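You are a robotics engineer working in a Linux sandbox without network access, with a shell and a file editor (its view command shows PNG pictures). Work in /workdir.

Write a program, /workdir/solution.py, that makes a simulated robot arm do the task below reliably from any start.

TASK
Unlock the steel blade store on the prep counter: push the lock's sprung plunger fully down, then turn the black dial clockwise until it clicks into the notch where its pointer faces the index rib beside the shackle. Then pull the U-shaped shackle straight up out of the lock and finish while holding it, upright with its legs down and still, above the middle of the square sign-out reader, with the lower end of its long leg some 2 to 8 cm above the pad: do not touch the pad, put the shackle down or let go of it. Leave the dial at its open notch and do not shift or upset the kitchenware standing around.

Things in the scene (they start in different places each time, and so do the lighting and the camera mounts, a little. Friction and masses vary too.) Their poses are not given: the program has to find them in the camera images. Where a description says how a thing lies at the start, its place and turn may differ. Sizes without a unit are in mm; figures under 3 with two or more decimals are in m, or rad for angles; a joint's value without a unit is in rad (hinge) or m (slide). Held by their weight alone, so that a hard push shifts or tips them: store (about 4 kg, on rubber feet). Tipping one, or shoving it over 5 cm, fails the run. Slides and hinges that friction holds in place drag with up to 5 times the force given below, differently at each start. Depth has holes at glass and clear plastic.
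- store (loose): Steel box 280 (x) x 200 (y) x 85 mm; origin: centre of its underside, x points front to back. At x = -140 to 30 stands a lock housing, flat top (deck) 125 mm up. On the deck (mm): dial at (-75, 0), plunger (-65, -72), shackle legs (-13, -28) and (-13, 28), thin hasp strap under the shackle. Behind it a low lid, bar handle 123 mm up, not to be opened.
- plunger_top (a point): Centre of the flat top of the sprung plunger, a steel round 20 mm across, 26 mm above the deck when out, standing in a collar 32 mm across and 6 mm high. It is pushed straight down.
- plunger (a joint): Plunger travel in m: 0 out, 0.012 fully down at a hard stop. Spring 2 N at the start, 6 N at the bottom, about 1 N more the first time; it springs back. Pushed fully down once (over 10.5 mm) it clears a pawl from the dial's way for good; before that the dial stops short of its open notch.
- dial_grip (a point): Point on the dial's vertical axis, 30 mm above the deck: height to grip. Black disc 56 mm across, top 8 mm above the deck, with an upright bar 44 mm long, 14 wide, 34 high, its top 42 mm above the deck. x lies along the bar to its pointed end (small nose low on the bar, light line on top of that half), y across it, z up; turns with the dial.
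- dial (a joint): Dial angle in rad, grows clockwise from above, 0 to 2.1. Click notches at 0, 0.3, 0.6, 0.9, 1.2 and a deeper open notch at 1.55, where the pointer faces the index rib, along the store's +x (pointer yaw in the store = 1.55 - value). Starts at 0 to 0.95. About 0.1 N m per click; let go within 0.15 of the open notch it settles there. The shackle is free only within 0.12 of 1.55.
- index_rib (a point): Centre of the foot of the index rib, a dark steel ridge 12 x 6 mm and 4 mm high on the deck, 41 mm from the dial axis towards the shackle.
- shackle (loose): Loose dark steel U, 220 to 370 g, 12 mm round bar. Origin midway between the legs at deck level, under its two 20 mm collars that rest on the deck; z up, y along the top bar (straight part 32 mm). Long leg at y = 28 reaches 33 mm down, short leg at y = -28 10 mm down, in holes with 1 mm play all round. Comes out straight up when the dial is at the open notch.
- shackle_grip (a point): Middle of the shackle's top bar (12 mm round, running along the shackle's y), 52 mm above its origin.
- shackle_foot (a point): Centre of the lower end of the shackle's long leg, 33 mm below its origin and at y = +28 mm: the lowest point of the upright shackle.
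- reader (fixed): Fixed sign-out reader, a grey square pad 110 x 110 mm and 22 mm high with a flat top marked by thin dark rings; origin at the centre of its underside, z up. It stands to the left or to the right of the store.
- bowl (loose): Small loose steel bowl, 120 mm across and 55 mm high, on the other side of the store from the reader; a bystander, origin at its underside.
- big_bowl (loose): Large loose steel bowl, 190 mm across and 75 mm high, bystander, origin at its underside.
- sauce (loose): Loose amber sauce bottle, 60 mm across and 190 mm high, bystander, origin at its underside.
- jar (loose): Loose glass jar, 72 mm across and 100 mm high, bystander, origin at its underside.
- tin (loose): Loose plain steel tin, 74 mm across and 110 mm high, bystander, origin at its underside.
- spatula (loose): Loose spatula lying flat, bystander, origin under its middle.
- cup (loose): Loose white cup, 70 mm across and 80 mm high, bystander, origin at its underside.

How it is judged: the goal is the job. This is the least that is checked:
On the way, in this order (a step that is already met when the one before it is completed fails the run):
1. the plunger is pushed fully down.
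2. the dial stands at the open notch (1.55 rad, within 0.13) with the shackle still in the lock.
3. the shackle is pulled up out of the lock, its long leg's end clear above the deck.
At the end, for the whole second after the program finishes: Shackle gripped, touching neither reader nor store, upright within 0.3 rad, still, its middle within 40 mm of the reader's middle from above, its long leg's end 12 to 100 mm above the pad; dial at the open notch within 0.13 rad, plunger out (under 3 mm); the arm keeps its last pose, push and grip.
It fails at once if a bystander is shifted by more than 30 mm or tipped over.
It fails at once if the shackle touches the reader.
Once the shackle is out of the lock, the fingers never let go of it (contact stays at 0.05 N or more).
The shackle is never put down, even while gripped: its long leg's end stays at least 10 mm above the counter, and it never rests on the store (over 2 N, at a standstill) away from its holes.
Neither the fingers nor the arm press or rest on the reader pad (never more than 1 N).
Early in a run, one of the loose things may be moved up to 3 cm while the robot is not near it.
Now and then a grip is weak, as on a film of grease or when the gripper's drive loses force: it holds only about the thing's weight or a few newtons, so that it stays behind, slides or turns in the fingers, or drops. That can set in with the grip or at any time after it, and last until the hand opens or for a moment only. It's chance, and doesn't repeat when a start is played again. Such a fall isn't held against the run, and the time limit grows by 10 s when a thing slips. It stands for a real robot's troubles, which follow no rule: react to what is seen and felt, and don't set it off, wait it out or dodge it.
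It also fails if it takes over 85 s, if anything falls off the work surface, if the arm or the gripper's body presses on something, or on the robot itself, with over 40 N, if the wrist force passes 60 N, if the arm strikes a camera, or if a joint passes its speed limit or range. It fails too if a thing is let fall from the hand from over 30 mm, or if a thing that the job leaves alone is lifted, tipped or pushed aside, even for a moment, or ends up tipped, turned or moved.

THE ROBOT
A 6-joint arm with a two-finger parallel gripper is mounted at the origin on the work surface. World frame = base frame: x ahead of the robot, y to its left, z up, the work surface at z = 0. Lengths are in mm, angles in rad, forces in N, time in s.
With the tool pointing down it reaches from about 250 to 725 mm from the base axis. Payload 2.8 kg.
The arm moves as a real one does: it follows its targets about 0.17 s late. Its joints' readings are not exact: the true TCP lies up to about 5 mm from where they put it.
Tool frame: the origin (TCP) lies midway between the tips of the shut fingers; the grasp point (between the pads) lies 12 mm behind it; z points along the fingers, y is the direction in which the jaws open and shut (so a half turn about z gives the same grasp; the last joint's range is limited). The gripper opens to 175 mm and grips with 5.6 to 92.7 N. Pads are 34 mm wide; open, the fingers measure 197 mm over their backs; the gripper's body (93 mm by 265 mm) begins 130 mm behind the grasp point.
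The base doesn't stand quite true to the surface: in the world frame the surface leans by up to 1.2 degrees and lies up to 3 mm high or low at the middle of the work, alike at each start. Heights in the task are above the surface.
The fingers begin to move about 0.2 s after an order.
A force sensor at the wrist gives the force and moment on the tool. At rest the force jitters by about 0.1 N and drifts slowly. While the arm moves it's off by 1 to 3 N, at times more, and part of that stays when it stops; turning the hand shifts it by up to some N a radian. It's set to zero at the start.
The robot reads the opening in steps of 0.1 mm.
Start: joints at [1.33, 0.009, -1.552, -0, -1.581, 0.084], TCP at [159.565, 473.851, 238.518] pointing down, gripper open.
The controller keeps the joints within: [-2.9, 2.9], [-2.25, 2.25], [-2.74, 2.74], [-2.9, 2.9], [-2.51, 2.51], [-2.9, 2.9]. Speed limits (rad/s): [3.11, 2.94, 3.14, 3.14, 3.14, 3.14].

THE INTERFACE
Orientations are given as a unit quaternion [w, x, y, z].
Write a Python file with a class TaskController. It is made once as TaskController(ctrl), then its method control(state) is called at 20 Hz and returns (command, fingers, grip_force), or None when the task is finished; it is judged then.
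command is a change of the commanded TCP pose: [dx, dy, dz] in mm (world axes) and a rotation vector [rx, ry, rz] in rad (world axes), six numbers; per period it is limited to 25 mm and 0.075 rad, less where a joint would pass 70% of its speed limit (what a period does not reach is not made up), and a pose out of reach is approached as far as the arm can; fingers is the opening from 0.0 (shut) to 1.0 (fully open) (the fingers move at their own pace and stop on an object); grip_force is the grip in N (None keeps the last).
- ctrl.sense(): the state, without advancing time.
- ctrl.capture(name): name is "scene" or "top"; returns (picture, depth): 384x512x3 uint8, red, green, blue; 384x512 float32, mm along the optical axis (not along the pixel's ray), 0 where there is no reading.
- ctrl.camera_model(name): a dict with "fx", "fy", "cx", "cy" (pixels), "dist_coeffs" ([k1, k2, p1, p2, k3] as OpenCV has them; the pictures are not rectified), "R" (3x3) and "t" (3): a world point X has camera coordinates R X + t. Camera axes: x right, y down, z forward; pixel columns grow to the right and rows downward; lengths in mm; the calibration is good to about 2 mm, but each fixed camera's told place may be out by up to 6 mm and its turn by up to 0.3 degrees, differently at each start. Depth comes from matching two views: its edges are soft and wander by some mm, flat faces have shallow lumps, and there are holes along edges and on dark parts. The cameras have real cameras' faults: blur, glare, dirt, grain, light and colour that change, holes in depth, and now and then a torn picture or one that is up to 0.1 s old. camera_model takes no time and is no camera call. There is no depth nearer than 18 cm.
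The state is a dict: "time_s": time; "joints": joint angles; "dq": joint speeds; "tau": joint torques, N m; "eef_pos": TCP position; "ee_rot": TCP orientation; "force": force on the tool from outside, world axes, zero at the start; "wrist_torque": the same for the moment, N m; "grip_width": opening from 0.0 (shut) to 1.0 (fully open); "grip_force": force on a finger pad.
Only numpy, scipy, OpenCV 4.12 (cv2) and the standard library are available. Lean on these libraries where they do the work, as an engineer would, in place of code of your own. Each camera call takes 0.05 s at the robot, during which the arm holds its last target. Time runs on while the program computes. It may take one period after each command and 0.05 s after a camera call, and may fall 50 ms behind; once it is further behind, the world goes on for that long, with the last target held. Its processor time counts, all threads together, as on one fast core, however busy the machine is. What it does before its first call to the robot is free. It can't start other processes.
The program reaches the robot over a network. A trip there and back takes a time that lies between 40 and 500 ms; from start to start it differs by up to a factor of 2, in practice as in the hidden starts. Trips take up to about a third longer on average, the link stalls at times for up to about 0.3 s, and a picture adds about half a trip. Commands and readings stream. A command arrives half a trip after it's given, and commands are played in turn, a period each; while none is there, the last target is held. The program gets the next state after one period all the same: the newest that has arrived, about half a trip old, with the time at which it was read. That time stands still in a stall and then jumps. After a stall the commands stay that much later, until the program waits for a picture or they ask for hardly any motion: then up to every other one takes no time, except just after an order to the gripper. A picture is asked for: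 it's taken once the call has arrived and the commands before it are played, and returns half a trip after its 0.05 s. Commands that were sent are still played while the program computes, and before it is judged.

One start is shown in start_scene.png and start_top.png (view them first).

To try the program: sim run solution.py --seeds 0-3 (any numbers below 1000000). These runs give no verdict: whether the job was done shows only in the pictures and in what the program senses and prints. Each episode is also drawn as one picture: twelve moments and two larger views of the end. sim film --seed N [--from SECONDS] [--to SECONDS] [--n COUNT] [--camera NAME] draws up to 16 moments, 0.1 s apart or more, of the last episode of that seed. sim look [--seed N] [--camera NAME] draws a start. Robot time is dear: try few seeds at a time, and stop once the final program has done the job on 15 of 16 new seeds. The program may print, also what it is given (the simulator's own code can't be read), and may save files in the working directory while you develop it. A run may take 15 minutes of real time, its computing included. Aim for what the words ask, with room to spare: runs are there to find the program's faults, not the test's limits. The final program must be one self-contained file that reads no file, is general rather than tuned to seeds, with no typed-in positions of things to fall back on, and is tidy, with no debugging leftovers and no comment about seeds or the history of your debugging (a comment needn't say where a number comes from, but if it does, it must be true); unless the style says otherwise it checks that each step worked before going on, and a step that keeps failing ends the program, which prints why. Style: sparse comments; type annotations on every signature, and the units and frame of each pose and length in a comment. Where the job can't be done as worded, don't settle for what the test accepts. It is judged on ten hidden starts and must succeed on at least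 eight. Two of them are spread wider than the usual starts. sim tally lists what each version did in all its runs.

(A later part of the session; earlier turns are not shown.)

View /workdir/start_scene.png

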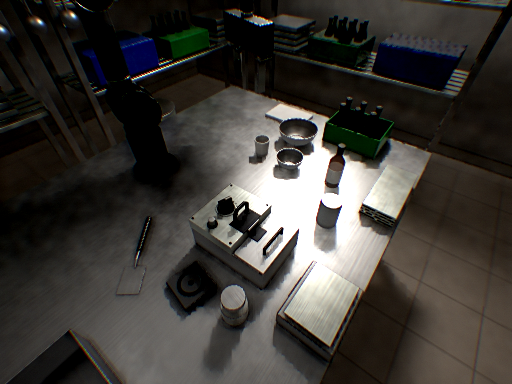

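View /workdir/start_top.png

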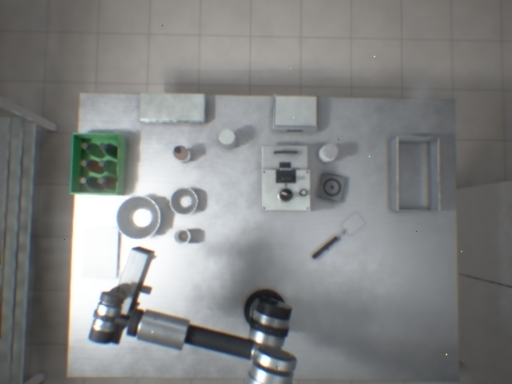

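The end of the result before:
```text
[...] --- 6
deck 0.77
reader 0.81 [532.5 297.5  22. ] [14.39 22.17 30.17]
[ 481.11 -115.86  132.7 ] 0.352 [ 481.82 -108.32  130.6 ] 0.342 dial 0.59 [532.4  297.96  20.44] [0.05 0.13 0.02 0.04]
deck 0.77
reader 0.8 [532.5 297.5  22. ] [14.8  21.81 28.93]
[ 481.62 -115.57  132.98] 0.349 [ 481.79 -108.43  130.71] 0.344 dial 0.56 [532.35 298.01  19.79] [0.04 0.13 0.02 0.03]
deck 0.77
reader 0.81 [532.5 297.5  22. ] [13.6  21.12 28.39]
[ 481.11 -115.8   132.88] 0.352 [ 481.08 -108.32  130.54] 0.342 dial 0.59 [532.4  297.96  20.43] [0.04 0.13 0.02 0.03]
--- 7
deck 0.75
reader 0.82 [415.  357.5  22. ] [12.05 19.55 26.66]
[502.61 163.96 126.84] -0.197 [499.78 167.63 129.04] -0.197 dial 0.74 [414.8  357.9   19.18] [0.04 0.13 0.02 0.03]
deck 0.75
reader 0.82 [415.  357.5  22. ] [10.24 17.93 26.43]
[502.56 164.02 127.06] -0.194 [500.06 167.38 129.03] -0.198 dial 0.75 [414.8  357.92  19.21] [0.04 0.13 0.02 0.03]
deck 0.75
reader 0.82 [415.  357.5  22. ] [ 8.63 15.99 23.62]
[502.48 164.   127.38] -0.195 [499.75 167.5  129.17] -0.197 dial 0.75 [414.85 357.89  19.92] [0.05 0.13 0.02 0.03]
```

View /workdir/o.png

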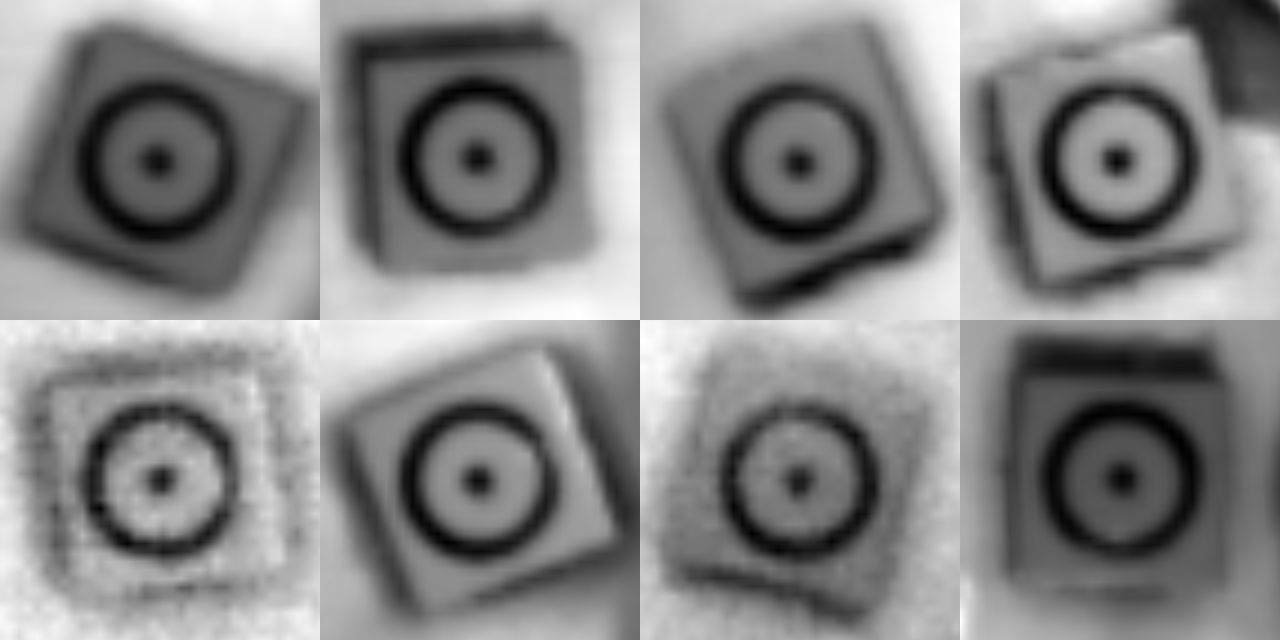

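```bash
cd /workdir; sed -i "/print('deck'/d;/print('reader'/d;s/radius - 33/radius - 35/" vision.py; cp vision.py exp1.py; cat >> exp1.py <<'E'

import pickle
np.set_printoptions(precision=2,suppress=True,linewidth=200)
def down(fr,yaw): return Rotation.from_matrix(fr.axes@turn_z(yaw)@np.diag([1,-1,-1.]))
class TaskController:
    def __init__(s,ctrl):
        s.c=ctrl;s.st=ctrl.sense();s.p=s.st['eef_pos'].copy();s.r=Rotation.from_quat(np.roll(s.st['ee_rot'],-1));s.w=175;s.f=20;s.g=s.run();s.log=[];s.tag='';s.ims={}
    def control(s,st):
        s.st=st;s.log.append((s.tag,s.p.copy(),s.r.as_quat(),s.w,st))
        c=next(s.g,None)
        if c is None: pickle.dump((s.log,s.ims,s.S),open('data/exp1.pkl','wb'))
        return c
    def step(s,p,r):
        d=np.r_[p-s.p,(r*s.r.inv()).as_rotvec()];s.p=p.copy();s.r=r
        return d,s.w/175,s.f
    def hold(s,t):
        for _ in range(int(t*20)): yield s.step(s.p,s.r)
    def move(s,p,r=None,v=200,w=0.9):
        r=s.r if r is None else r;p0,r0=s.p.copy(),s.r;rv=(r*r0.inv()).as_rotvec()
        n=int(max(np.linalg.norm(p-p0)/v,np.linalg.norm(rv)/w,.2)*1.57*20)
        for i in range(1,n+1):
            a=(1-np.cos(np.pi*i/n))/2;yield s.step(p0+a*(p-p0),Rotation.from_rotvec(a*rv)*r0)
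    def look(s,n): 
        a=s.c.capture(n);s.ims[s.tag+n]=(s.c.camera_model(n),*a);return View(s.c.camera_model(n),*a)
    def run(s):
        top=s.look('top');sc=s.look('scene');c=find_counter(top);T=match_deck(top,search_store(top,c));dial=read_dial(top,T)
        c2=find_counter(sc);B=fit_body(sc,replace(T,lean=c2.lean));S=replace(B,origin=(B.origin+T.origin)/2);s.S=S;rd=find_reader(top,c)
        s.tag='go';s.w=120
        yield from s.move(S.to_world(SHACKLE_BAR+[0,0,60]),down(S,0),250);yield from s.hold(.6);s.look('scene')
        s.tag='down';yield from s.move(S.to_world([-13,0,DECK+25]),v=80);yield from s.hold(.8);f0=s.st['force']
        s.tag='pinchy';s.w=0;s.f=5.6;yield from s.hold(2.5);s.look('scene')
        e=(s.st['grip_width']*175-68)/2*np.sign((s.st['force']-f0)@S.axes[:,1]);print(e);S=S.moved([0,e,0])
        s.tag='centre';yield from s.move(S.to_world([-13,0,DECK+25]),v=8);yield from s.hold(1.5)
        s.tag='open';s.w=100;yield from s.hold(.8);yield from s.move(S.to_world([-13,0,DECK+80]),v=100);s.w=0
        yield from s.move(S.to_world(PLUNGER_TOP+[0,0,54]));yield from s.hold(1);yield from s.move(S.to_world(PLUNGER_TOP+[0,0,12]),v=80);yield from s.hold(.8);f0=s.st['force']
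        s.tag='press'
        for i in range(300):
            F=(s.st['force']-f0)[2]
            if F>12: break
            yield s.step(s.p-[0,0,.4 if F<2.5 else .12],s.r)
        yield from s.hold(.8);s.look('scene');z=S.to_local(s.st['eef_pos'])[2]-(DECK+14);print('dz',z);S=S.moved([0,0,z])
        s.tag='up';yield from s.move(S.to_world(PLUNGER_TOP+[0,0,54]),v=80);s.w=48
        yield from s.move(S.to_world([-13,0,DECK+80]),down(S,np.pi/2));yield from s.move(S.to_world([-13,0,DECK+46]),v=60);yield from s.hold(.8);f0=s.st['force']
        s.tag='pinchx';s.w=0;yield from s.hold(2);s.look('scene')
        e=(s.st['grip_width']*175-12)/2*np.sign((s.st['force']-f0)@S.axes[:,0]);print(e);S=S.moved([e,0,0])
        s.tag='centrex';yield from s.move(S.to_world([-13,0,DECK+46]),v=8);yield from s.hold(1.5)
        s.w=38;yield from s.hold(.8);yield from s.move(S.to_world([-13,0,DECK+75]),v=100)
        s.tag='todial';yield from s.move(S.to_world(DIAL+[0,0,75]),down(S,1.55-dial));yield from s.move(S.to_world(DIAL+[0,0,18]),v=80);yield from s.hold(.6)
        s.tag='gripdial';s.w=0;s.f=25;yield from s.hold(1.5);s.look('scene')
        s.tag='turn';yield from s.move(s.p,down(S,0),w=.5);yield from s.hold(1)
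        s.tag='rel';s.w=34;yield from s.hold(.8);yield from s.move(S.to_world(DIAL+[0,0,75]),v=100)
        yield from s.move(S.to_world([-13,0,DECK+75]),down(S,np.pi/2));yield from s.move(S.to_world([-13,0,DECK+38]),v=60);yield from s.hold(.6);f0=s.st['force']
        s.tag='grip';s.w=0;s.f=40;yield from s.hold(1.5);s.look('scene')
        s.tag='pull'
        for i in range(100):
            if (s.st['force']-f0)[2]<-14: return
            yield s.step(s.p+S.axes[:,2]*(.15 if i<30 else 1),s.r)
        yield from s.hold(.8);s.look('scene');s.tag='carry';s.S=S
        yield from s.move(np.r_[rd[:2],s.p[2]]);yield from s.move(rd+[0,0,50+71]);yield from s.hold(1);s.look('scene');s.look('top')
E
sim run exp1.py --seeds 3 --film; ls pics
cat > pl.py <<'E'
import pickle,sys,numpy as np
from exp1 import *
import __main__
log,ims,S=pickle.load(open('data/exp1.pkl','rb'))
for i,(tag,p,q,w,st) in enumerate(log):
    if i%3==0: print(f"{tag:8s} {st['time_s']:5.2f}",S.to_local(p),S.to_local(st['eef_pos'])-S.to_local(p),w,round(st['grip_width']*175,1),round(st['grip_force'],1),'F',st['force']@S.axes,'M',st['wrist_torque']@S.axes)
E
```

```text
seed 3: ran (63.5 s, 0.28 s of it while the program computed)
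  peaks (forces smoothed over 0.04 s; joint_speed as a share of its limit): {'wrist_N': 36.95, 'joint_speed': 0.29}
  printed:
    2.256430776266143
    dz -1.5472947175505851
    0.08197096147250527
seed 3 drawn, picture: /workdir/pics/film_9_3.png
1 run
film_9_3.png
look_1.png
```

View /workdir/pics/film_9_3.png

```bash
cd /workdir; sed -i 's/precision=2,supp/precision=1,supp/' exp1.py; sed -i "s/st\['wrist_torque'\]@S.axes/(st['wrist_torque']@S.axes*100).round().astype(int)/" pl.py; python3 pl.py | tr -s ' ' > l.txt; sed -n '20,220p' l.txt
```

```bash
cd /workdir; sleep 3; sed -n '221,$p' l.txt
```

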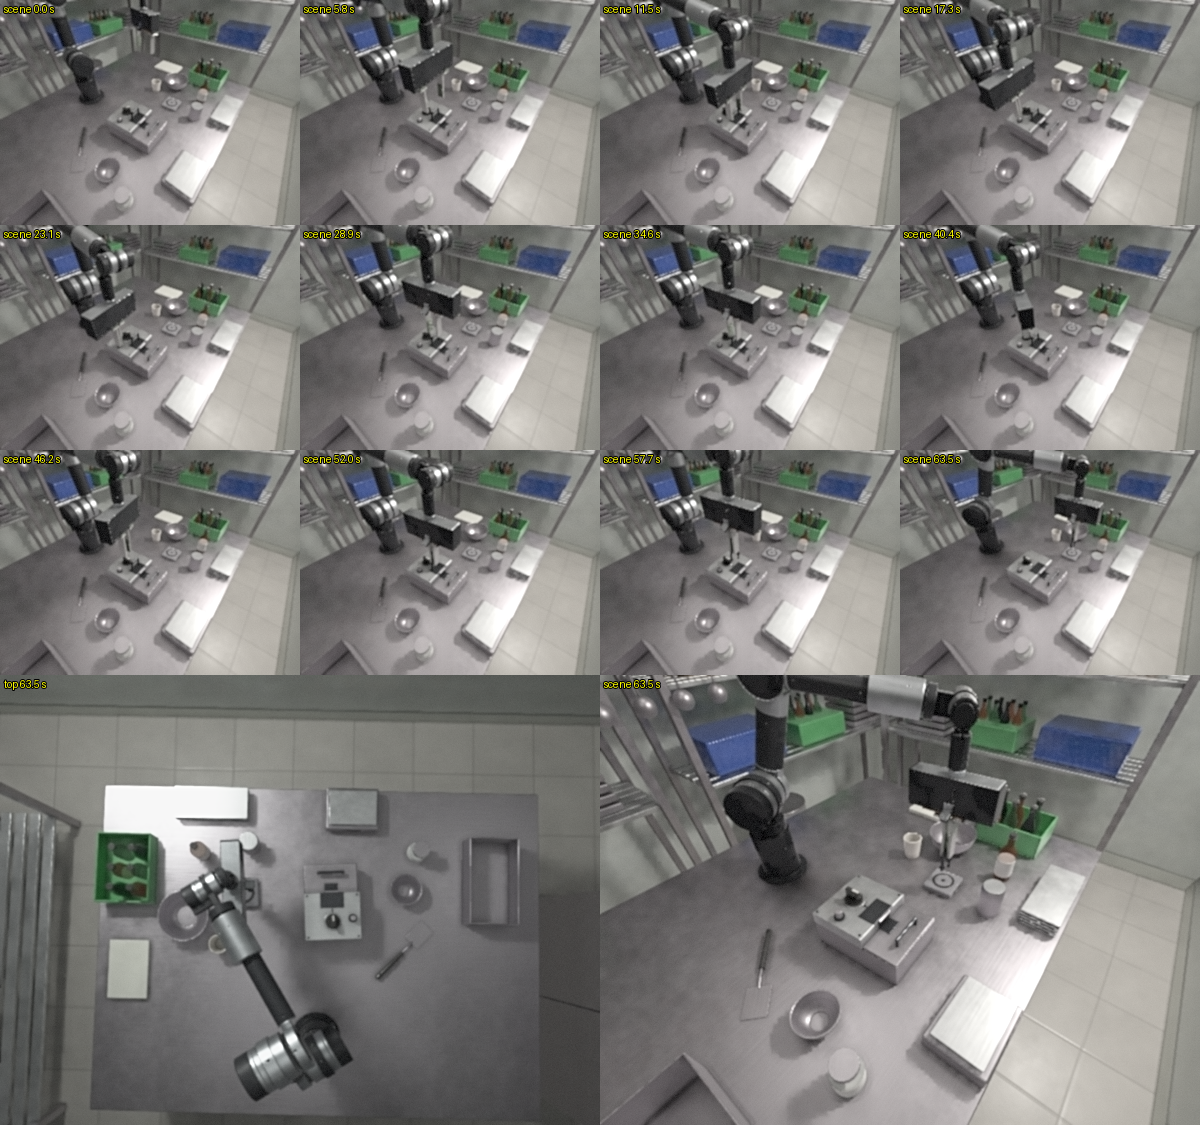

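```text
Traceback (most recent call last):
  File "/workdir/pl.py", line 4, in <module>
    log,ims,S=pickle.load(open('data/exp1.pkl','rb'))
              ~~~~~~~~~~~^^^^^^^^^^^^^^^^^^^^^^^^^^^^
ModuleNotFoundError: No module named 'program'
```

```bash
cd /workdir; sed -i "s/^import __main__/import exp1;sys.modules['program']=exp1/" pl.py; python3 pl.py | tr -s ' ' > l.txt; sed -n '20,220p' l.txt
```

```bash
cd /workdir; sleep 3; sed -n '221,$p' l.txt
```

```text
go 3.33 [-60.4 82.7 240.4] [-33.5 53.5 1.7] 120 120.0 0.0 F [ 0.7 -1.7 -0.5] M [ 1 -2 -2]
go 3.49 [-47.8 60.1 239.9] [-30. 47. 1.6] 120 120.0 0.0 F [ 0. -1.2 -0.1] M [ 1 0 -1]
go 3.66 [-37. 40.6 239.5] [-25.5 38.7 1.4] 120 120.0 0.0 F [ 0.3 -1.2 -0.5] M [ 1 -2 -2]
go 3.81 [-28. 24.5 239.1] [-22.2 32.7 1.3] 120 120.0 0.0 F [ 0.8 -0.5 -0.3] M [ 2 -2 -1]
go 3.96 [-21. 12. 238.9] [-17.5 26.4 1.3] 120 120.0 0.0 F [ 0.2 -1.2 0. ] M [ 1 -1 1]
go 4.10 [-16.2 3.3 238.7] [-12.6 20.6 0.9] 120 120.0 0.0 F [ 0.4 -1.3 -0.1] M [ 1 -1 -1]
go 4.25 [-13.6 -1.4 238.6] [-7.9 13.3 0.5] 120 120.0 0.0 F [ 0.4 -1.4 -0.4] M [ 2 -1 -2]
go 4.40 [-13.1 -2.3 238.5] [-3.5 6. 0.3] 120 120.0 0.0 F [ 0.2 -1.3 -0.2] M [ 2 -1 -3]
go 4.53 [-13.1 -2.3 238.5] [-1.1 1.9 0.2] 120 120.0 0.0 F [-0.1 -1.2 -0.6] M [ 1 -1 -2]
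go 4.71 [-13.1 -2.3 238.5] [-0.2 0.5 0.3] 120 120.0 0.0 F [-0. -0.7 -0.4] M [ 4 2 -1]
go 4.84 [-13.1 -2.3 238.5] [-0. 0.4 0.4] 120 120.0 0.0 F [-0.2 -0.5 -0.3] M [5 3 0]
down 5.21 [-13.1 -2.3 238.4] [0.1 0.1 0.5] 120 120.0 0.0 F [-0.2 -0.7 -0.5] M [ 3 2 -1]
down 5.37 [-13.1 -2.3 235.6] [0.1 0.1 3.2] 120 120.0 0.0 F [-0. -0.6 -0.4] M [5 1 0]
down 5.52 [-13.1 -2.3 229.8] [0.8 0. 9.1] 120 120.0 0.0 F [-0. -0.7 -0.6] M [6 3 0]
down 5.66 [-13.1 -2.3 221.3] [ 1.5 -0. 15.2] 120 120.0 0.0 F [ 0.1 -0.9 0.2] M [4 3 0]
down 5.83 [-13.1 -2.3 210.8] [ 0.6 0. 17.8] 120 120.0 0.0 F [ 0.3 -1. -0.3] M [ 3 1 -1]
down 5.97 [-13.1 -2.3 199.1] [ 0.3 0.1 20.3] 120 120.0 0.0 F [ 0.3 -0.6 -0.1] M [ 6 1 -1]
down 6.12 [-13.1 -2.3 187.1] [ 0.2 0.1 21.4] 120 120.0 0.0 F [-0. -1.3 -0.4] M [5 2 1]
down 6.28 [-13.1 -2.3 175.7] [ 0.1 -0. 21.1] 120 120.0 0.0 F [ 0.1 -0.8 -0.4] M [4 1 0]
down 6.42 [-13.1 -2.3 165.7] [ 0.1 -0. 19.3] 120 120.0 0.0 F [ 0.2 -1.3 -0.5] M [ 3 0 -2]
down 6.56 [-13.1 -2.3 158.1] [ 0. -0. 17.3] 120 120.0 0.0 F [-0.1 -0.9 -0.2] M [ 2 1 -2]
down 6.72 [-13.1 -2.3 153.2] [ 0.1 0. 11.9] 120 120.0 0.0 F [ 0.3 -0.7 -0.6] M [5 2 1]
down 6.88 [-13.1 -2.3 151.5] [0. 0. 6.4] 120 120.0 0.0 F [-0. -1. -0.6] M [ 4 2 -1]
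down 7.03 [-13.1 -2.3 151.5] [0. 0.1 2.1] 120 120.0 0.0 F [ 0.1 -1.4 -0.5] M [ 6 2 -1]
down 7.17 [-13.1 -2.3 151.5] [0.1 0.1 0.7] 120 120.0 0.0 F [-0.1 -1.3 -0.4] M [ 4 3 -1]
down 7.32 [-13.1 -2.3 151.5] [0.2 0. 0.5] 120 120.0 0.0 F [ 0. -1.2 -0.3] M [4 1 0]
down 7.47 [-13.1 -2.3 151.5] [0.1 0. 0.4] 120 120.0 0.0 F [ 0. -1.2 -0.4] M [ 4 1 -2]
down 7.62 [-13.1 -2.3 151.5] [0.1 0.1 0.4] 120 120.0 0.0 F [ 0.1 -1.3 -0.4] M [ 3 2 -1]
pinchy 7.76 [-13.1 -2.3 151.5] [0.1 0.1 0.4] 0 120.0 0.0 F [ 0.1 -1.2 -0.3] M [4 1 0]
pinchy 7.92 [-13.1 -2.3 151.5] [0.1 0.1 0.3] 0 120.0 0.0 F [ 0. -1.3 -0.3] M [ 5 1 -2]
pinchy 8.07 [-13.1 -2.3 151.5] [0. 0.1 0.2] 0 104.3 0.0 F [ 0.1 -1.2 -0.3] M [ 3 1 -1]
pinchy 8.22 [-13.1 -2.3 151.5] [0.2 0.7 0.2] 0 72.6 5.9 F [ 0.9 11.5 8.1] M [366 -9 -3]
pinchy 8.37 [-13.1 -2.3 151.5] [0.1 0.8 0.1] 0 72.5 5.6 F [-0.1 10.1 5.3] M [332 7 1]
pinchy 8.53 [-13.1 -2.3 151.5] [0.1 0.8 0.2] 0 72.5 5.6 F [-0.1 10.1 5.3] M [332 7 0]
pinchy 8.68 [-13.1 -2.3 151.5] [0.1 0.8 0.1] 0 72.5 5.6 F [-0.1 10.1 5.2] M [330 7 0]
pinchy 8.82 [-13.1 -2.3 151.5] [0.1 0.8 0.2] 0 72.5 5.6 F [-0.2 10.1 5.2] M [333 7 0]
pinchy 8.97 [-13.1 -2.3 151.5] [0.1 0.8 0.2] 0 72.5 5.6 F [-0.1 10.1 5.2] M [330 7 2]
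pinchy 9.12 [-13.1 -2.3 151.5] [0.1 0.8 0.2] 0 72.5 5.6 F [-0.1 10.1 5.2] M [332 9 0]
pinchy 9.28 [-13.1 -2.3 151.5] [0.1 0.8 0.1] 0 72.5 5.6 F [-0.1 10.1 5.2] M [332 8 0]
pinchy 9.43 [-13.1 -2.3 151.5] [0.1 0.8 0.1] 0 72.5 5.6 F [-0.2 10.1 5.3] M [331 7 2]
pinchy 9.57 [-13.1 -2.3 151.5] [0.1 0.8 0.1] 0 72.5 5.6 F [-0.1 10.1 5.3] M [332 6 -1]
pinchy 9.72 [-13.1 -2.3 151.5] [0.1 0.8 0.1] 0 72.5 5.6 F [-0.1 10.1 5.3] M [332 6 0]
pinchy 9.88 [-13.1 -2.3 151.5] [0.1 0.8 0.1] 0 72.5 5.6 F [-0.2 10.1 5.3] M [332 6 0]
pinchy 10.03 [-13.1 -2.3 151.5] [0.1 0.8 0.1] 0 72.5 5.6 F [-0.1 10.1 5.3] M [333 7 0]
pinchy 10.15 [-13.1 -2.3 151.5] [0.1 0.9 0.1] 0 72.5 5.6 F [-0.1 10.1 5.3] M [332 5 -1]
centre 10.52 [-13.1 -1.6 151.5] [0.1 0.1 0.1] 0 72.5 5.6 F [-0.1 10.1 5.3] M [330 7 1]
centre 10.66 [-13.1 -0.3 151.5] [ 0.1 -1.1 0.2] 0 72.5 5.6 F [-0.1 10.1 5.4] M [333 8 -1]
centre 10.82 [-13.1 0. 151.5] [ 0.1 -1.4 0.1] 0 72.5 5.6 F [-0.6 10.1 5.5] M [331 18 1]
centre 10.97 [-13.1 0. 151.5] [ 0.1 -0.9 0.1] 0 71.6 5.6 F [-0.7 10.2 6.1] M [335 24 2]
centre 11.08 [-13.1 0. 151.5] [ 0.1 -0.7 0.1] 0 71.2 5.6 F [-0.7 10.2 6.4] M [336 27 3]
centre 11.28 [-13.1 0. 151.5] [ 0.1 -0.6 0.1] 0 71.0 5.6 F [-0.8 10.1 6.6] M [334 25 2]
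centre 11.43 [-13.1 0. 151.5] [ 0.2 -0.6 0.1] 0 71.0 5.6 F [-0.9 10.1 6.5] M [334 25 4]
centre 11.57 [-13.1 0. 151.5] [ 0.1 -0.6 0.1] 0 71.0 5.6 F [-0.9 10.1 6.5] M [336 27 2]
centre 11.71 [-13.1 0. 151.5] [ 0.1 -0.6 0.1] 0 71.0 5.6 F [-0.9 10.2 6.6] M [334 28 2]
centre 11.88 [-13.1 0. 151.5] [ 0.1 -0.6 0.1] 0 71.0 5.6 F [-0.8 10.1 6.5] M [336 26 4]
centre 12.02 [-13.1 0. 151.5] [ 0.2 -0.6 0.1] 0 71.0 5.6 F [-0.9 10.1 6.5] M [336 24 2]
centre 12.17 [-13.1 0. 151.5] [ 0.2 -0.6 0.1] 0 71.0 5.6 F [-0.8 10. 6.4] M [335 25 1]
open 12.30 [-13.1 0. 151.5] [ 0.1 -0.6 0.1] 100 71.0 5.6 F [-0.8 10.1 6.5] M [335 26 4]
open 12.47 [-13.1 0. 151.5] [ 0.1 -0.6 0.1] 100 71.0 5.6 F [-0.9 10.1 6.5] M [335 26 3]
open 12.62 [-13.1 0. 151.5] [ 0.1 -0.8 0. ] 100 72.8 0.0 F [ 0.5 -2.1 -0.2] M [-6 -1 1]
open 12.78 [-13.1 0. 151.5] [-0.4 -1.4 -0.4] 100 97.7 0.0 F [-0.1 -1.2 -0.5] M [2 1 0]
open 12.90 [-13.1 0. 151.5] [-0.4 -1.2 -0.4] 100 99.9 0.0 F [-0.1 -1.1 -0.6] M [ 3 3 -2]
open 13.05 [-13.1 0. 151.5] [-0.3 -0.5 -0.4] 100 100.0 0.0 F [ 0. -1. -0.6] M [3 2 0]
open 13.22 [-13.1 0. 155.7] [-0.2 -0.1 -4.5] 100 100.0 0.0 F [-0.1 -1. -0.4] M [4 0 0]
open 13.38 [-13.1 0. 166.8] [ -0.2 0. -15.6] 100 100.0 0.0 F [ 0.1 -1.1 -0.7] M [ 4 1 -2]
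open 13.53 [-13.1 0. 181.6] [ -0.7 0.1 -25.6] 100 100.0 0.0 F [ 0. -1.1 -1.9] M [ 6 2 -1]
open 13.68 [-13.1 -0. 195.6] [ 0.1 0. -26.5] 100 100.0 0.0 F [-0.2 -1.2 -0.8] M [ 2 1 -1]
open 13.82 [-13.1 0. 204.7] [ 0.4 -0.1 -20.6] 100 100.0 0.0 F [ 0.4 -1.6 -0.2] M [ 4 0 -2]
open 13.97 [-13.8 -1. 206.5] [ 1.3 1. -9.5] 0 100.0 0.0 F [-0.2 -0.7 -0.4] M [ 5 2 -2]
open 14.12 [-24.3 -15.5 206.5] [11.6 15.4 -2.3] 0 100.0 0.0 F [-0.2 -0.9 0. ] M [ 4 0 -1]
open 14.28 [-42.2 -40.3 206.5] [27.7 37.6 0.8] 0 97.1 0.0 F [ 1.3 0.8 -0.1] M [ 19 -12 -1]
open 14.43 [-58.5 -62.9 206.5] [31.7 43.4 1. ] 0 64.4 0.0 F [ 0.8 -0.2 -0.1] M [12 -4 -1]
open 14.57 [-65.1 -72. 206.5] [21. 28. 1.2] 0 26.7 0.0 F [-0.4 -1.7 -0.5] M [1 3 0]
open 14.72 [-65.1 -72. 206.5] [7.5 9. 1.6] 0 2.0 0.0 F [-1.4 -2.2 0. ] M [-7 9 -2]
open 14.88 [-65.1 -72. 206.5] [1.4 0.8 1. ] 0 0.5 0.0 F [-0.3 -1.4 -0.2] M [-2 5 -1]
open 14.93 [-65.1 -72. 206.5] [0.8 0.2 0.7] 0 0.5 0.0 F [-0.2 -1.2 -0.4] M [3 3 0]
open 15.18 [-65.1 -72. 206.5] [0.3 0.3 0.1] 0 0.5 0.0 F [ 0.2 -1.1 -0.5] M [ 4 2 -2]
open 15.32 [-65.1 -72. 206.5] [0.2 0.2 0.2] 0 0.5 0.0 F [ 0. -1. -0.3] M [ 5 2 -2]
open 15.46 [-65.1 -72. 206.5] [0.1 0.1 0.3] 0 0.5 0.0 F [ 0.1 -1.1 -0.4] M [4 2 1]
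open 15.62 [-65.1 -72. 206.1] [0.1 0.1 0.7] 0 0.5 0.0 F [ 0.2 -1.1 -0.4] M [ 5 2 -2]
open 15.77 [-65.1 -72. 200.4] [0.1 0. 6.4] 0 0.5 0.0 F [ 0.4 -1. -0.4] M [4 2 1]
open 15.93 [-65.1 -72. 189.6] [-1.1 0.3 15.8] 0 0.5 0.0 F [ 0. -1.2 0.4] M [4 5 0]
open 16.07 [-65.1 -72. 177.5] [-0.7 0.2 22.1] 0 0.5 0.0 F [-0.5 -0.9 -0.8] M [ 5 0 -2]
open 16.22 [-65.1 -72. 168.1] [-0.1 0.1 22.4] 0 0.5 0.0 F [ 0.4 -1.1 0.6] M [ 2 2 -1]
open 16.37 [-65.1 -72. 164.5] [-0.2 0.1 13.8] 0 0.5 0.0 F [-0.3 -1.3 -0.4] M [ 6 0 -1]
open 16.52 [-65.1 -72. 164.5] [-0.3 0.2 4.6] 0 0.5 0.0 F [-0.2 -1. -0.8] M [4 1 0]
open 16.68 [-65.1 -72. 164.5] [-0.1 0.1 1.1] 0 0.5 0.0 F [-0.3 -1.1 -0.6] M [ 6 2 -1]
open 16.82 [-65.1 -72. 164.5] [0.2 0.1 0.7] 0 0.5 0.0 F [-0.2 -1.1 -0.5] M [ 4 1 -1]
open 16.98 [-65.1 -72. 164.5] [0.2 0.1 0.5] 0 0.5 0.0 F [-0.2 -0.9 -0.4] M [ 4 1 -1]
open 17.12 [-65.1 -72. 164.5] [0.2 0.1 0.5] 0 0.5 0.0 F [-0.2 -1. -0.3] M [ 5 1 -2]
press 17.27 [-65.1 -72. 163.7] [0.1 0.1 1.1] 0 0.5 0.0 F [ 0. -1. -0.4] M [7 1 0]
press 17.43 [-65.1 -72. 162.5] [0.1 0.1 2.1] 0 0.5 0.0 F [-0.2 -0.9 -0.1] M [ 6 1 -2]
press 17.56 [-65.1 -71.9 161.3] [0.1 0.1 2.6] 0 0.5 0.0 F [-0. -0.8 -0.3] M [6 2 0]
press 17.72 [-65.1 -71.9 160.1] [0.1 0.1 2.6] 0 0.5 0.0 F [ 0.2 -0.8 -0. ] M [5 1 0]
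press 17.86 [-65.1 -71.9 158.9] [0.1 0.1 2.7] 0 0.5 0.0 F [ 0.1 -0.7 -0.3] M [2 1 0]
press 18.02 [-65.1 -71.9 157.7] [0.1 0.1 2.6] 0 0.5 0.0 F [ 0.1 -1.1 -0.1] M [ 5 2 -1]
press 18.18 [-65.1 -71.8 156.5] [0.1 0.1 2.6] 0 0.5 0.0 F [ 0.5 -1.4 -0.1] M [6 1 1]
press 18.32 [-65.1 -71.8 155.3] [0.1 0.1 2.6] 0 0.5 0.0 F [ 0.5 -1.1 0.1] M [ 5 2 -2]
press 18.46 [-65.1 -71.8 154.1] [0.1 0.1 2.7] 0 0.5 0.0 F [ 0.3 -1.2 -0.4] M [ 3 2 -1]
press 18.62 [-65.1 -71.8 153. ] [0.1 0.1 2.6] 0 0.5 0.0 F [ 0.5 -0.9 -0.3] M [ 5 2 -1]
press 18.77 [-65.1 -71.7 151.8] [0.1 0.1 2.6] 0 0.5 0.0 F [ 0.1 -0.9 -0.4] M [ 4 2 -2]
press 18.90 [-65.1 -71.7 150.6] [0.1 0.1 2.8] 0 0.5 0.0 F [ 0.3 -0.9 -0.3] M [ 7 0 -3]
press 19.07 [-65.1 -71.7 149.4] [0.1 0.1 2.6] 0 0.5 0.0 F [ 0.2 -1. -0.2] M [5 2 1]
press 19.23 [-65.1 -71.6 148.2] [0.1 0.1 2.7] 0 0.5 0.9 F [-0.6 -1.2 1.7] M [ 3 15 -1]
press 19.37 [-65.1 -71.6 147. ] [0.1 0.1 2.8] 0 0.5 1.1 F [-0.7 -1.5 2.1] M [-4 19 0]
press 19.52 [-65.1 -71.6 146.6] [0.1 0.1 1.8] 0 0.5 1.3 F [-0.5 -2.1 2.3] M [-19 24 0]
press 19.68 [-65.1 -71.6 146.2] [0.1 0.1 1.2] 0 0.5 1.5 F [-0.6 -2.3 2.8] M [-28 26 1]
press 19.82 [-65.1 -71.6 145.9] [0.1 0. 1.1] 0 0.5 2.0 F [-0.6 -1.2 3.9] M [ 4 28 1]
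press 19.98 [-65.1 -71.6 145.5] [0.1 0. 1.1] 0 0.5 2.1 F [-0.7 -1. 4.2] M [ 0 27 0]
press 20.12 [-65.1 -71.6 145.2] [0.1 0. 1. ] 0 0.5 2.1 F [-0.8 -1.2 4.1] M [-3 30 -2]
press 20.27 [-65.1 -71.6 144.8] [0.1 0. 1. ] 0 0.5 2.2 F [-1. -1.5 4.3] M [-7 31 1]
press 20.43 [-65.2 -71.6 144.4] [0.1 0. 1. ] 0 0.5 2.3 F [-1.2 -1.5 4.2] M [-12 31 2]
press 20.55 [-65.2 -71.6 144.1] [0.1 0. 1. ] 0 0.5 2.3 F [-1. -1.7 4.4] M [-14 33 0]
press 20.71 [-65.2 -71.6 143.7] [0.1 0. 1. ] 0 0.5 2.4 F [-1.1 -2. 4.5] M [-19 32 0]
press 20.88 [-65.2 -71.5 143.4] [0.1 0. 1. ] 0 0.5 2.4 F [-1. -1.9 4.7] M [-22 32 0]
press 21.02 [-65.2 -71.5 143. ] [0.1 0. 1. ] 0 0.5 2.5 F [-1. -2. 4.7] M [-26 35 -1]
press 21.18 [-65.2 -71.5 142.6] [0.1 0. 1. ] 0 0.5 2.6 F [-1. -2.4 4.9] M [-31 34 0]
press 21.32 [-65.2 -71.5 142.3] [0.1 0. 1. ] 0 0.5 2.6 F [-1. -2.4 5.1] M [-34 38 0]
press 21.48 [-65.2 -71.5 141.9] [0.1 0. 1. ] 0 0.5 2.7 F [-1. -2.6 5.3] M [-36 38 0]
press 21.62 [-65.2 -71.5 141.6] [0.1 0. 1. ] 0 0.5 2.7 F [-1.2 -2.9 5.3] M [-42 41 0]
press 21.77 [-65.2 -71.5 141.2] [0.1 0. 1. ] 0 0.5 2.8 F [-1.1 -2.8 5.5] M [-44 40 1]
press 21.93 [-65.2 -71.5 140.8] [ 0.1 -0. 1.1] 0 0.5 2.8 F [-1.1 -2.4 5.7] M [-33 41 0]
press 22.07 [-65.2 -71.5 140.5] [ 0.1 -0. 1.1] 0 0.5 2.9 F [-1.1 -2.5 5.6] M [-38 41 1]
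press 22.21 [-65.2 -71.5 140.1] [ 0.1 -0. 1.1] 0 0.5 2.9 F [-1.2 -2.7 5.8] M [-39 42 -2]
press 22.35 [-65.2 -71.5 139.8] [ 0.1 -0. 1.2] 0 0.5 3.0 F [-1.3 -2.6 6.1] M [-43 44 0]
press 22.51 [-65.2 -71.5 139.4] [ 0.1 -0. 1.1] 0 0.5 3.1 F [-1.5 -2.8 6.1] M [-44 45 1]
press 22.68 [-65.2 -71.5 139. ] [ 0.1 -0. 1.1] 0 0.5 3.1 F [-1.5 -2.6 6.2] M [-34 44 0]
press 22.82 [-65.2 -71.4 138.7] [ 0.1 -0. 1.1] 0 0.5 3.2 F [-1.4 -2.5 6.3] M [-38 46 2]
press 22.98 [-65.2 -71.4 138.3] [ 0.1 -0. 1.2] 0 0.5 3.2 F [-1.2 -2.6 6.5] M [-41 45 0]
press 23.12 [-65.2 -71.4 138. ] [ 0.1 -0.1 1.2] 0 0.5 4.3 F [-1.3 -2.3 8.5] M [-27 52 2]
press 23.26 [-65.2 -71.4 137.6] [ 0.1 -0.1 1.5] 0 0.5 5.4 F [-1.9 -2. 10.7] M [-22 72 1]
press 23.41 [-65.2 -71.4 137.5] [ 0.1 -0.1 1.6] 0 0.5 6.9 F [-2.6 -2. 13.6] M [-20 90 0]
press 23.56 [-65.2 -71.4 137.5] [ 0.1 -0.1 1.5] 0 0.5 8.2 F [-3.1 -1.2 16.2] M [ 2 105 1]
press 23.73 [-65.2 -71.4 137.5] [ 0.1 -0.1 1.5] 0 0.5 8.5 F [-3.3 -1.2 16.8] M [ 1 111 0]
press 23.88 [-65.2 -71.4 137.5] [ 0.1 -0.1 1.5] 0 0.5 8.6 F [-3.4 -1.3 16.9] M [ 1 111 0]
press 24.02 [-65.2 -71.4 137.5] [ 0.1 -0.1 1.5] 0 0.5 8.6 F [-3.3 -1.2 16.9] M [ 3 112 0]
up 24.39 [-65.2 -71.4 137.7] [ 0.1 -0.1 1.3] 0 0.5 8.6 F [-3.3 -1.2 16.9] M [ 2 111 0]
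up 24.53 [-65.2 -71.5 141.3] [ 0.1 -0.1 -2.3] 0 0.5 8.6 F [-3.3 -1.2 17. ] M [ 1 112 0]
up 24.69 [-65.2 -71.5 148.8] [ 0.1 -0. -9.9] 0 0.5 8.6 F [-3.4 -1.2 16.9] M [ 2 113 2]
up 24.83 [-65.1 -71.6 159.3] [ -0. 0.1 -18.7] 0 0.5 2.6 F [ 0.7 -1.4 4.2] M [ -8 -10 -1]
up 24.98 [-65.1 -71.7 171.2] [ -0.1 0.1 -23.8] 0 0.5 1.4 F [2.5 1. 1.8] M [ 47 -61 -2]
up 25.14 [-65.1 -71.8 183.2] [ -0.8 0. -23.3] 0 0.5 0.0 F [ 0.2 -0.9 -0.8] M [4 1 0]
up 25.28 [-65.1 -71.9 193.6] [ -0.3 -0.3 -21.7] 0 0.5 0.0 F [ 0.8 -0.8 -0.4] M [ 6 1 -2]
up 25.44 [-65.1 -72. 201.1] [ -0.1 -0.6 -16.4] 0 0.5 0.0 F [ 0.2 -0.9 0. ] M [ 6 2 -1]
up 25.58 [-65.1 -72. 204.8] [ -0.1 -0.7 -10.6] 0 0.5 0.0 F [-0.1 -0.8 -0.1] M [ 4 3 -1]
up 25.74 [-64.9 -71.8 205. ] [-0.1 -0.7 -3.5] 48 0.5 0.0 F [-0. -0.6 -0.2] M [5 2 1]
up 25.88 [-64. -70.5 205. ] [-1. -1.7 -0.6] 48 0.5 0.0 F [ 0.2 -1.1 0.1] M [5 3 0]
up 26.03 [-62.3 -68.2 205. ] [-2.5 -3.5 0.2] 48 10.7 0.0 F [-0.1 -1.1 -0.6] M [ 3 3 -1]
up 26.19 [-59.9 -64.9 205. ] [-3.6 -5.3 1.1] 48 43.8 0.0 F [ 0.1 -1.1 -0.5] M [ 4 2 -1]
up 26.33 [-56.9 -60.7 205. ] [-4.8 -7.2 1.8] 48 47.8 0.0 F [ 0.5 -1.2 -0.4] M [3 2 0]
up 26.49 [-53.4 -55.8 205. ] [-5.9 -8.5 1.7] 48 48.0 0.0 F [-0.2 -1. -0.6] M [ 4 3 -2]
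up 26.62 [-49.4 -50.3 205. ] [ -7.5 -10.5 1.7] 48 48.0 0.0 F [ 0.7 -1. -0.3] M [5 1 1]
up 26.79 [-45.1 -44.3 205. ] [ -7.8 -10.7 1.7] 48 48.0 0.0 F [ 0.3 -1.1 -0.6] M [ 3 2 -1]
up 26.94 [-40.6 -38.1 205. ] [ -8.4 -11.3 1.7] 48 48.0 0.0 F [ 0.4 -0.5 -0.8] M [4 3 0]
up 27.09 [-36.1 -31.8 205. ] [ -8.7 -11.6 1.7] 48 48.0 0.0 F [ 0.2 -0.8 -0.8] M [ 5 2 -2]
up 27.24 [-31.6 -25.7 205. ] [ -8.8 -11.5 1.7] 48 48.0 0.0 F [-0.1 0.3 -0.8] M [5 1 0]
up 27.38 [-27.4 -19.8 205. ] [ -8.8 -11.4 1.7] 48 48.0 0.0 F [ 0.1 -0. -0.2] M [ 6 1 -1]
up 27.54 [-23.6 -14.5 205. ] [ -8.1 -10.3 1.7] 48 48.0 0.0 F [ 0.3 -0.3 -1.5] M [5 2 0]
up 27.69 [-20.2 -9.8 205. ] [-7.4 -9.2 1.7] 48 48.0 0.0 F [-0.3 -1.1 -0.4] M [5 1 2]
up 27.84 [-17.4 -5.9 205. ] [-6.5 -7.9 1.7] 48 48.0 0.0 F [-0.2 -0.2 -0.3] M [4 1 0]
up 27.99 [-15.2 -2.9 205. ] [-5.3 -6.2 1.7] 48 48.0 0.0 F [ 0.2 -0.2 -0.8] M [9 1 1]
up 28.14 [-13.8 -1. 205. ] [-4.1 -4.4 1.7] 48 48.0 0.0 F [ 0.3 -0.1 -1. ] M [7 2 1]
up 28.29 [-13.1 -0.1 205. ] [-2.7 -2.5 1.7] 48 48.0 0.0 F [-0.3 0. -0.3] M [ 5 2 -1]
up 28.44 [-13.1 -0. 203.9] [-1.4 -0.7 2.5] 48 48.0 0.0 F [ 0.1 0.2 -0.5] M [ 6 0 -1]
up 28.58 [-13.1 -0. 198.2] [-1.1 -0. 7.4] 48 48.0 0.0 F [-0.5 0.1 -0.6] M [6 5 0]
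up 28.74 [-13.1 -0. 189.6] [ 1.1 -0. 15.1] 48 48.0 0.0 F [-0.1 -0.1 0.2] M [ 3 -1 2]
up 28.89 [-13.1 -0. 180.4] [ 0.9 0.1 17.6] 48 48.0 0.0 F [-0.2 0.3 -0.3] M [ 4 2 -1]
up 29.04 [-13.1 -0. 173.5] [ 0.3 0.4 15.1] 48 48.0 0.0 F [-0.2 -0. -0.1] M [7 3 0]
up 29.18 [-13.1 -0. 171. ] [0.1 0.6 9.3] 48 48.0 0.0 F [-0.4 0.2 -0.9] M [6 0 2]
up 29.34 [-13.1 -0. 171. ] [0. 0.7 2.8] 48 48.0 0.0 F [-0.2 -0.4 -0.4] M [ 5 1 -1]
up 29.49 [-13.1 -0. 171. ] [0.1 0.8 0.8] 48 48.0 0.0 F [ 0. 0.2 -0.3] M [ 5 0 -1]
up 29.63 [-13.1 -0. 171. ] [0.3 0.8 0.5] 48 48.0 0.0 F [ 0.2 0.2 -0.2] M [6 1 0]
up 29.79 [-13.1 -0. 171. ] [0.3 0.8 0.4] 48 48.0 0.0 F [ 0.1 0.2 -0.1] M [5 1 0]
up 29.93 [-13.1 -0. 171. ] [0.2 0.6 0.4] 48 48.0 0.0 F [0.2 0.1 0. ] M [5 1 0]
pinchx 30.09 [-13.1 -0. 171. ] [0.1 0.3 0.3] 0 48.0 0.0 F [0.1 0. 0.1] M [ 6 1 -1]
pinchx 30.23 [-13.1 -0. 171. ] [0.1 0.2 0.3] 0 48.0 0.0 F [0. 0. 0.] M [5 2 0]
pinchx 30.39 [-13.1 -0. 171. ] [0.1 0.2 0.3] 0 36.1 0.0 F [ 0. 0.1 -0.1] M [ 6 1 -1]
pinchx 30.53 [-13.1 -0. 171. ] [0.2 0.2 0.3] 0 11.8 5.6 F [-0.4 1.4 1.2] M [53 17 -4]
pinchx 30.68 [-13.1 -0. 171. ] [0.2 0.2 0.3] 0 11.8 5.6 F [-1.2 2. 2.3] M [60 27 -3]
pinchx 30.83 [-13.1 -0. 171. ] [0.1 0.2 0.2] 0 11.8 5.6 F [-1. 0.2 0.5] M [ 6 22 -4]
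pinchx 30.99 [-13.1 -0. 171. ] [0.1 0.2 0.2] 0 11.8 5.6 F [-1. 0.2 0.4] M [ 5 22 -4]
pinchx 31.14 [-13.1 -0. 171. ] [0.1 0.1 0.2] 0 11.8 5.6 F [-0.9 0.5 0.1] M [20 18 -4]
pinchx 31.29 [-13.1 -0. 171. ] [0.1 0.1 0.2] 0 11.8 5.6 F [-0.9 0.6 0.1] M [20 19 -4]
pinchx 31.44 [-13.1 -0. 171. ] [0.1 0.1 0.2] 0 11.8 5.6 F [-0.8 0.5 0.1] M [18 18 -5]
pinchx 31.59 [-13.1 -0. 171. ] [0.1 0.1 0.2] 0 11.8 5.6 F [-0.8 0.6 0.1] M [17 19 -5]
pinchx 31.73 [-13.1 -0. 171. ] [0.1 0.1 0.2] 0 11.8 5.6 F [-0.9 0.5 0.1] M [18 19 -3]
pinchx 31.88 [-13.1 -0. 171. ] [0.1 0.1 0.2] 0 11.8 5.6 F [-0.8 0.6 0.1] M [21 18 -5]
centrex 32.25 [-13.1 -0. 171. ] [0.1 0.1 0.2] 0 11.8 5.6 F [-0.9 0.6 0.1] M [19 18 -5]
centrex 32.40 [-13. -0. 171.] [0.1 0.1 0.2] 0 11.8 5.6 F [-0.9 0.5 0.1] M [19 19 -4]
centrex 32.54 [-13. -0. 171.] [0. 0.1 0.2] 0 11.8 5.6 F [-0.9 0.6 0.1] M [18 20 -6]
centrex 32.69 [-13. -0. 171.] [0. 0.1 0.2] 0 11.8 5.6 F [-0.9 0.5 0.1] M [18 18 -4]
centrex 32.83 [-13. -0. 171.] [0. 0.1 0.2] 0 11.8 5.6 F [-0.9 0.6 0. ] M [20 20 -3]
centrex 32.98 [-13. -0. 171.] [0.1 0.1 0.2] 0 11.8 5.6 F [-0.9 0.5 0.1] M [20 19 -3]
centrex 33.15 [-13. -0. 171.] [0. 0.1 0.1] 0 11.8 5.6 F [-1.1 1.2 2.4] M [38 23 -5]
centrex 33.30 [-13. -0. 171.] [0. 0.1 0.1] 0 11.8 5.6 F [-1. 1.3 2.5] M [36 25 -4]
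centrex 33.45 [-13. -0. 171.] [0. 0.1 0.1] 0 11.8 5.6 F [-1. 1.2 2.5] M [39 25 -4]
centrex 33.60 [-13. -0. 171.] [0. 0.1 0.1] 0 11.8 5.6 F [-1.1 1.7 2.4] M [50 25 -4]
centrex 33.73 [-13. -0. 171.] [0. 0.1 0.1] 0 11.8 5.6 F [-1. 1.8 2.4] M [52 26 -5]
centrex 33.88 [-13. -0. 171.] [0. 0.1 0.1] 0 11.8 5.6 F [-1.1 1.8 2.4] M [52 26 -4]
centrex 34.03 [-13. -0. 171.] [0. 0.1 0.1] 38 11.8 5.6 F [-1. 1.9 2.4] M [52 25 -3]
centrex 34.20 [-13. -0. 171.] [0. 0.1 0.1] 38 11.8 5.6 F [-1. 1.8 2.4] M [53 26 -6]
```

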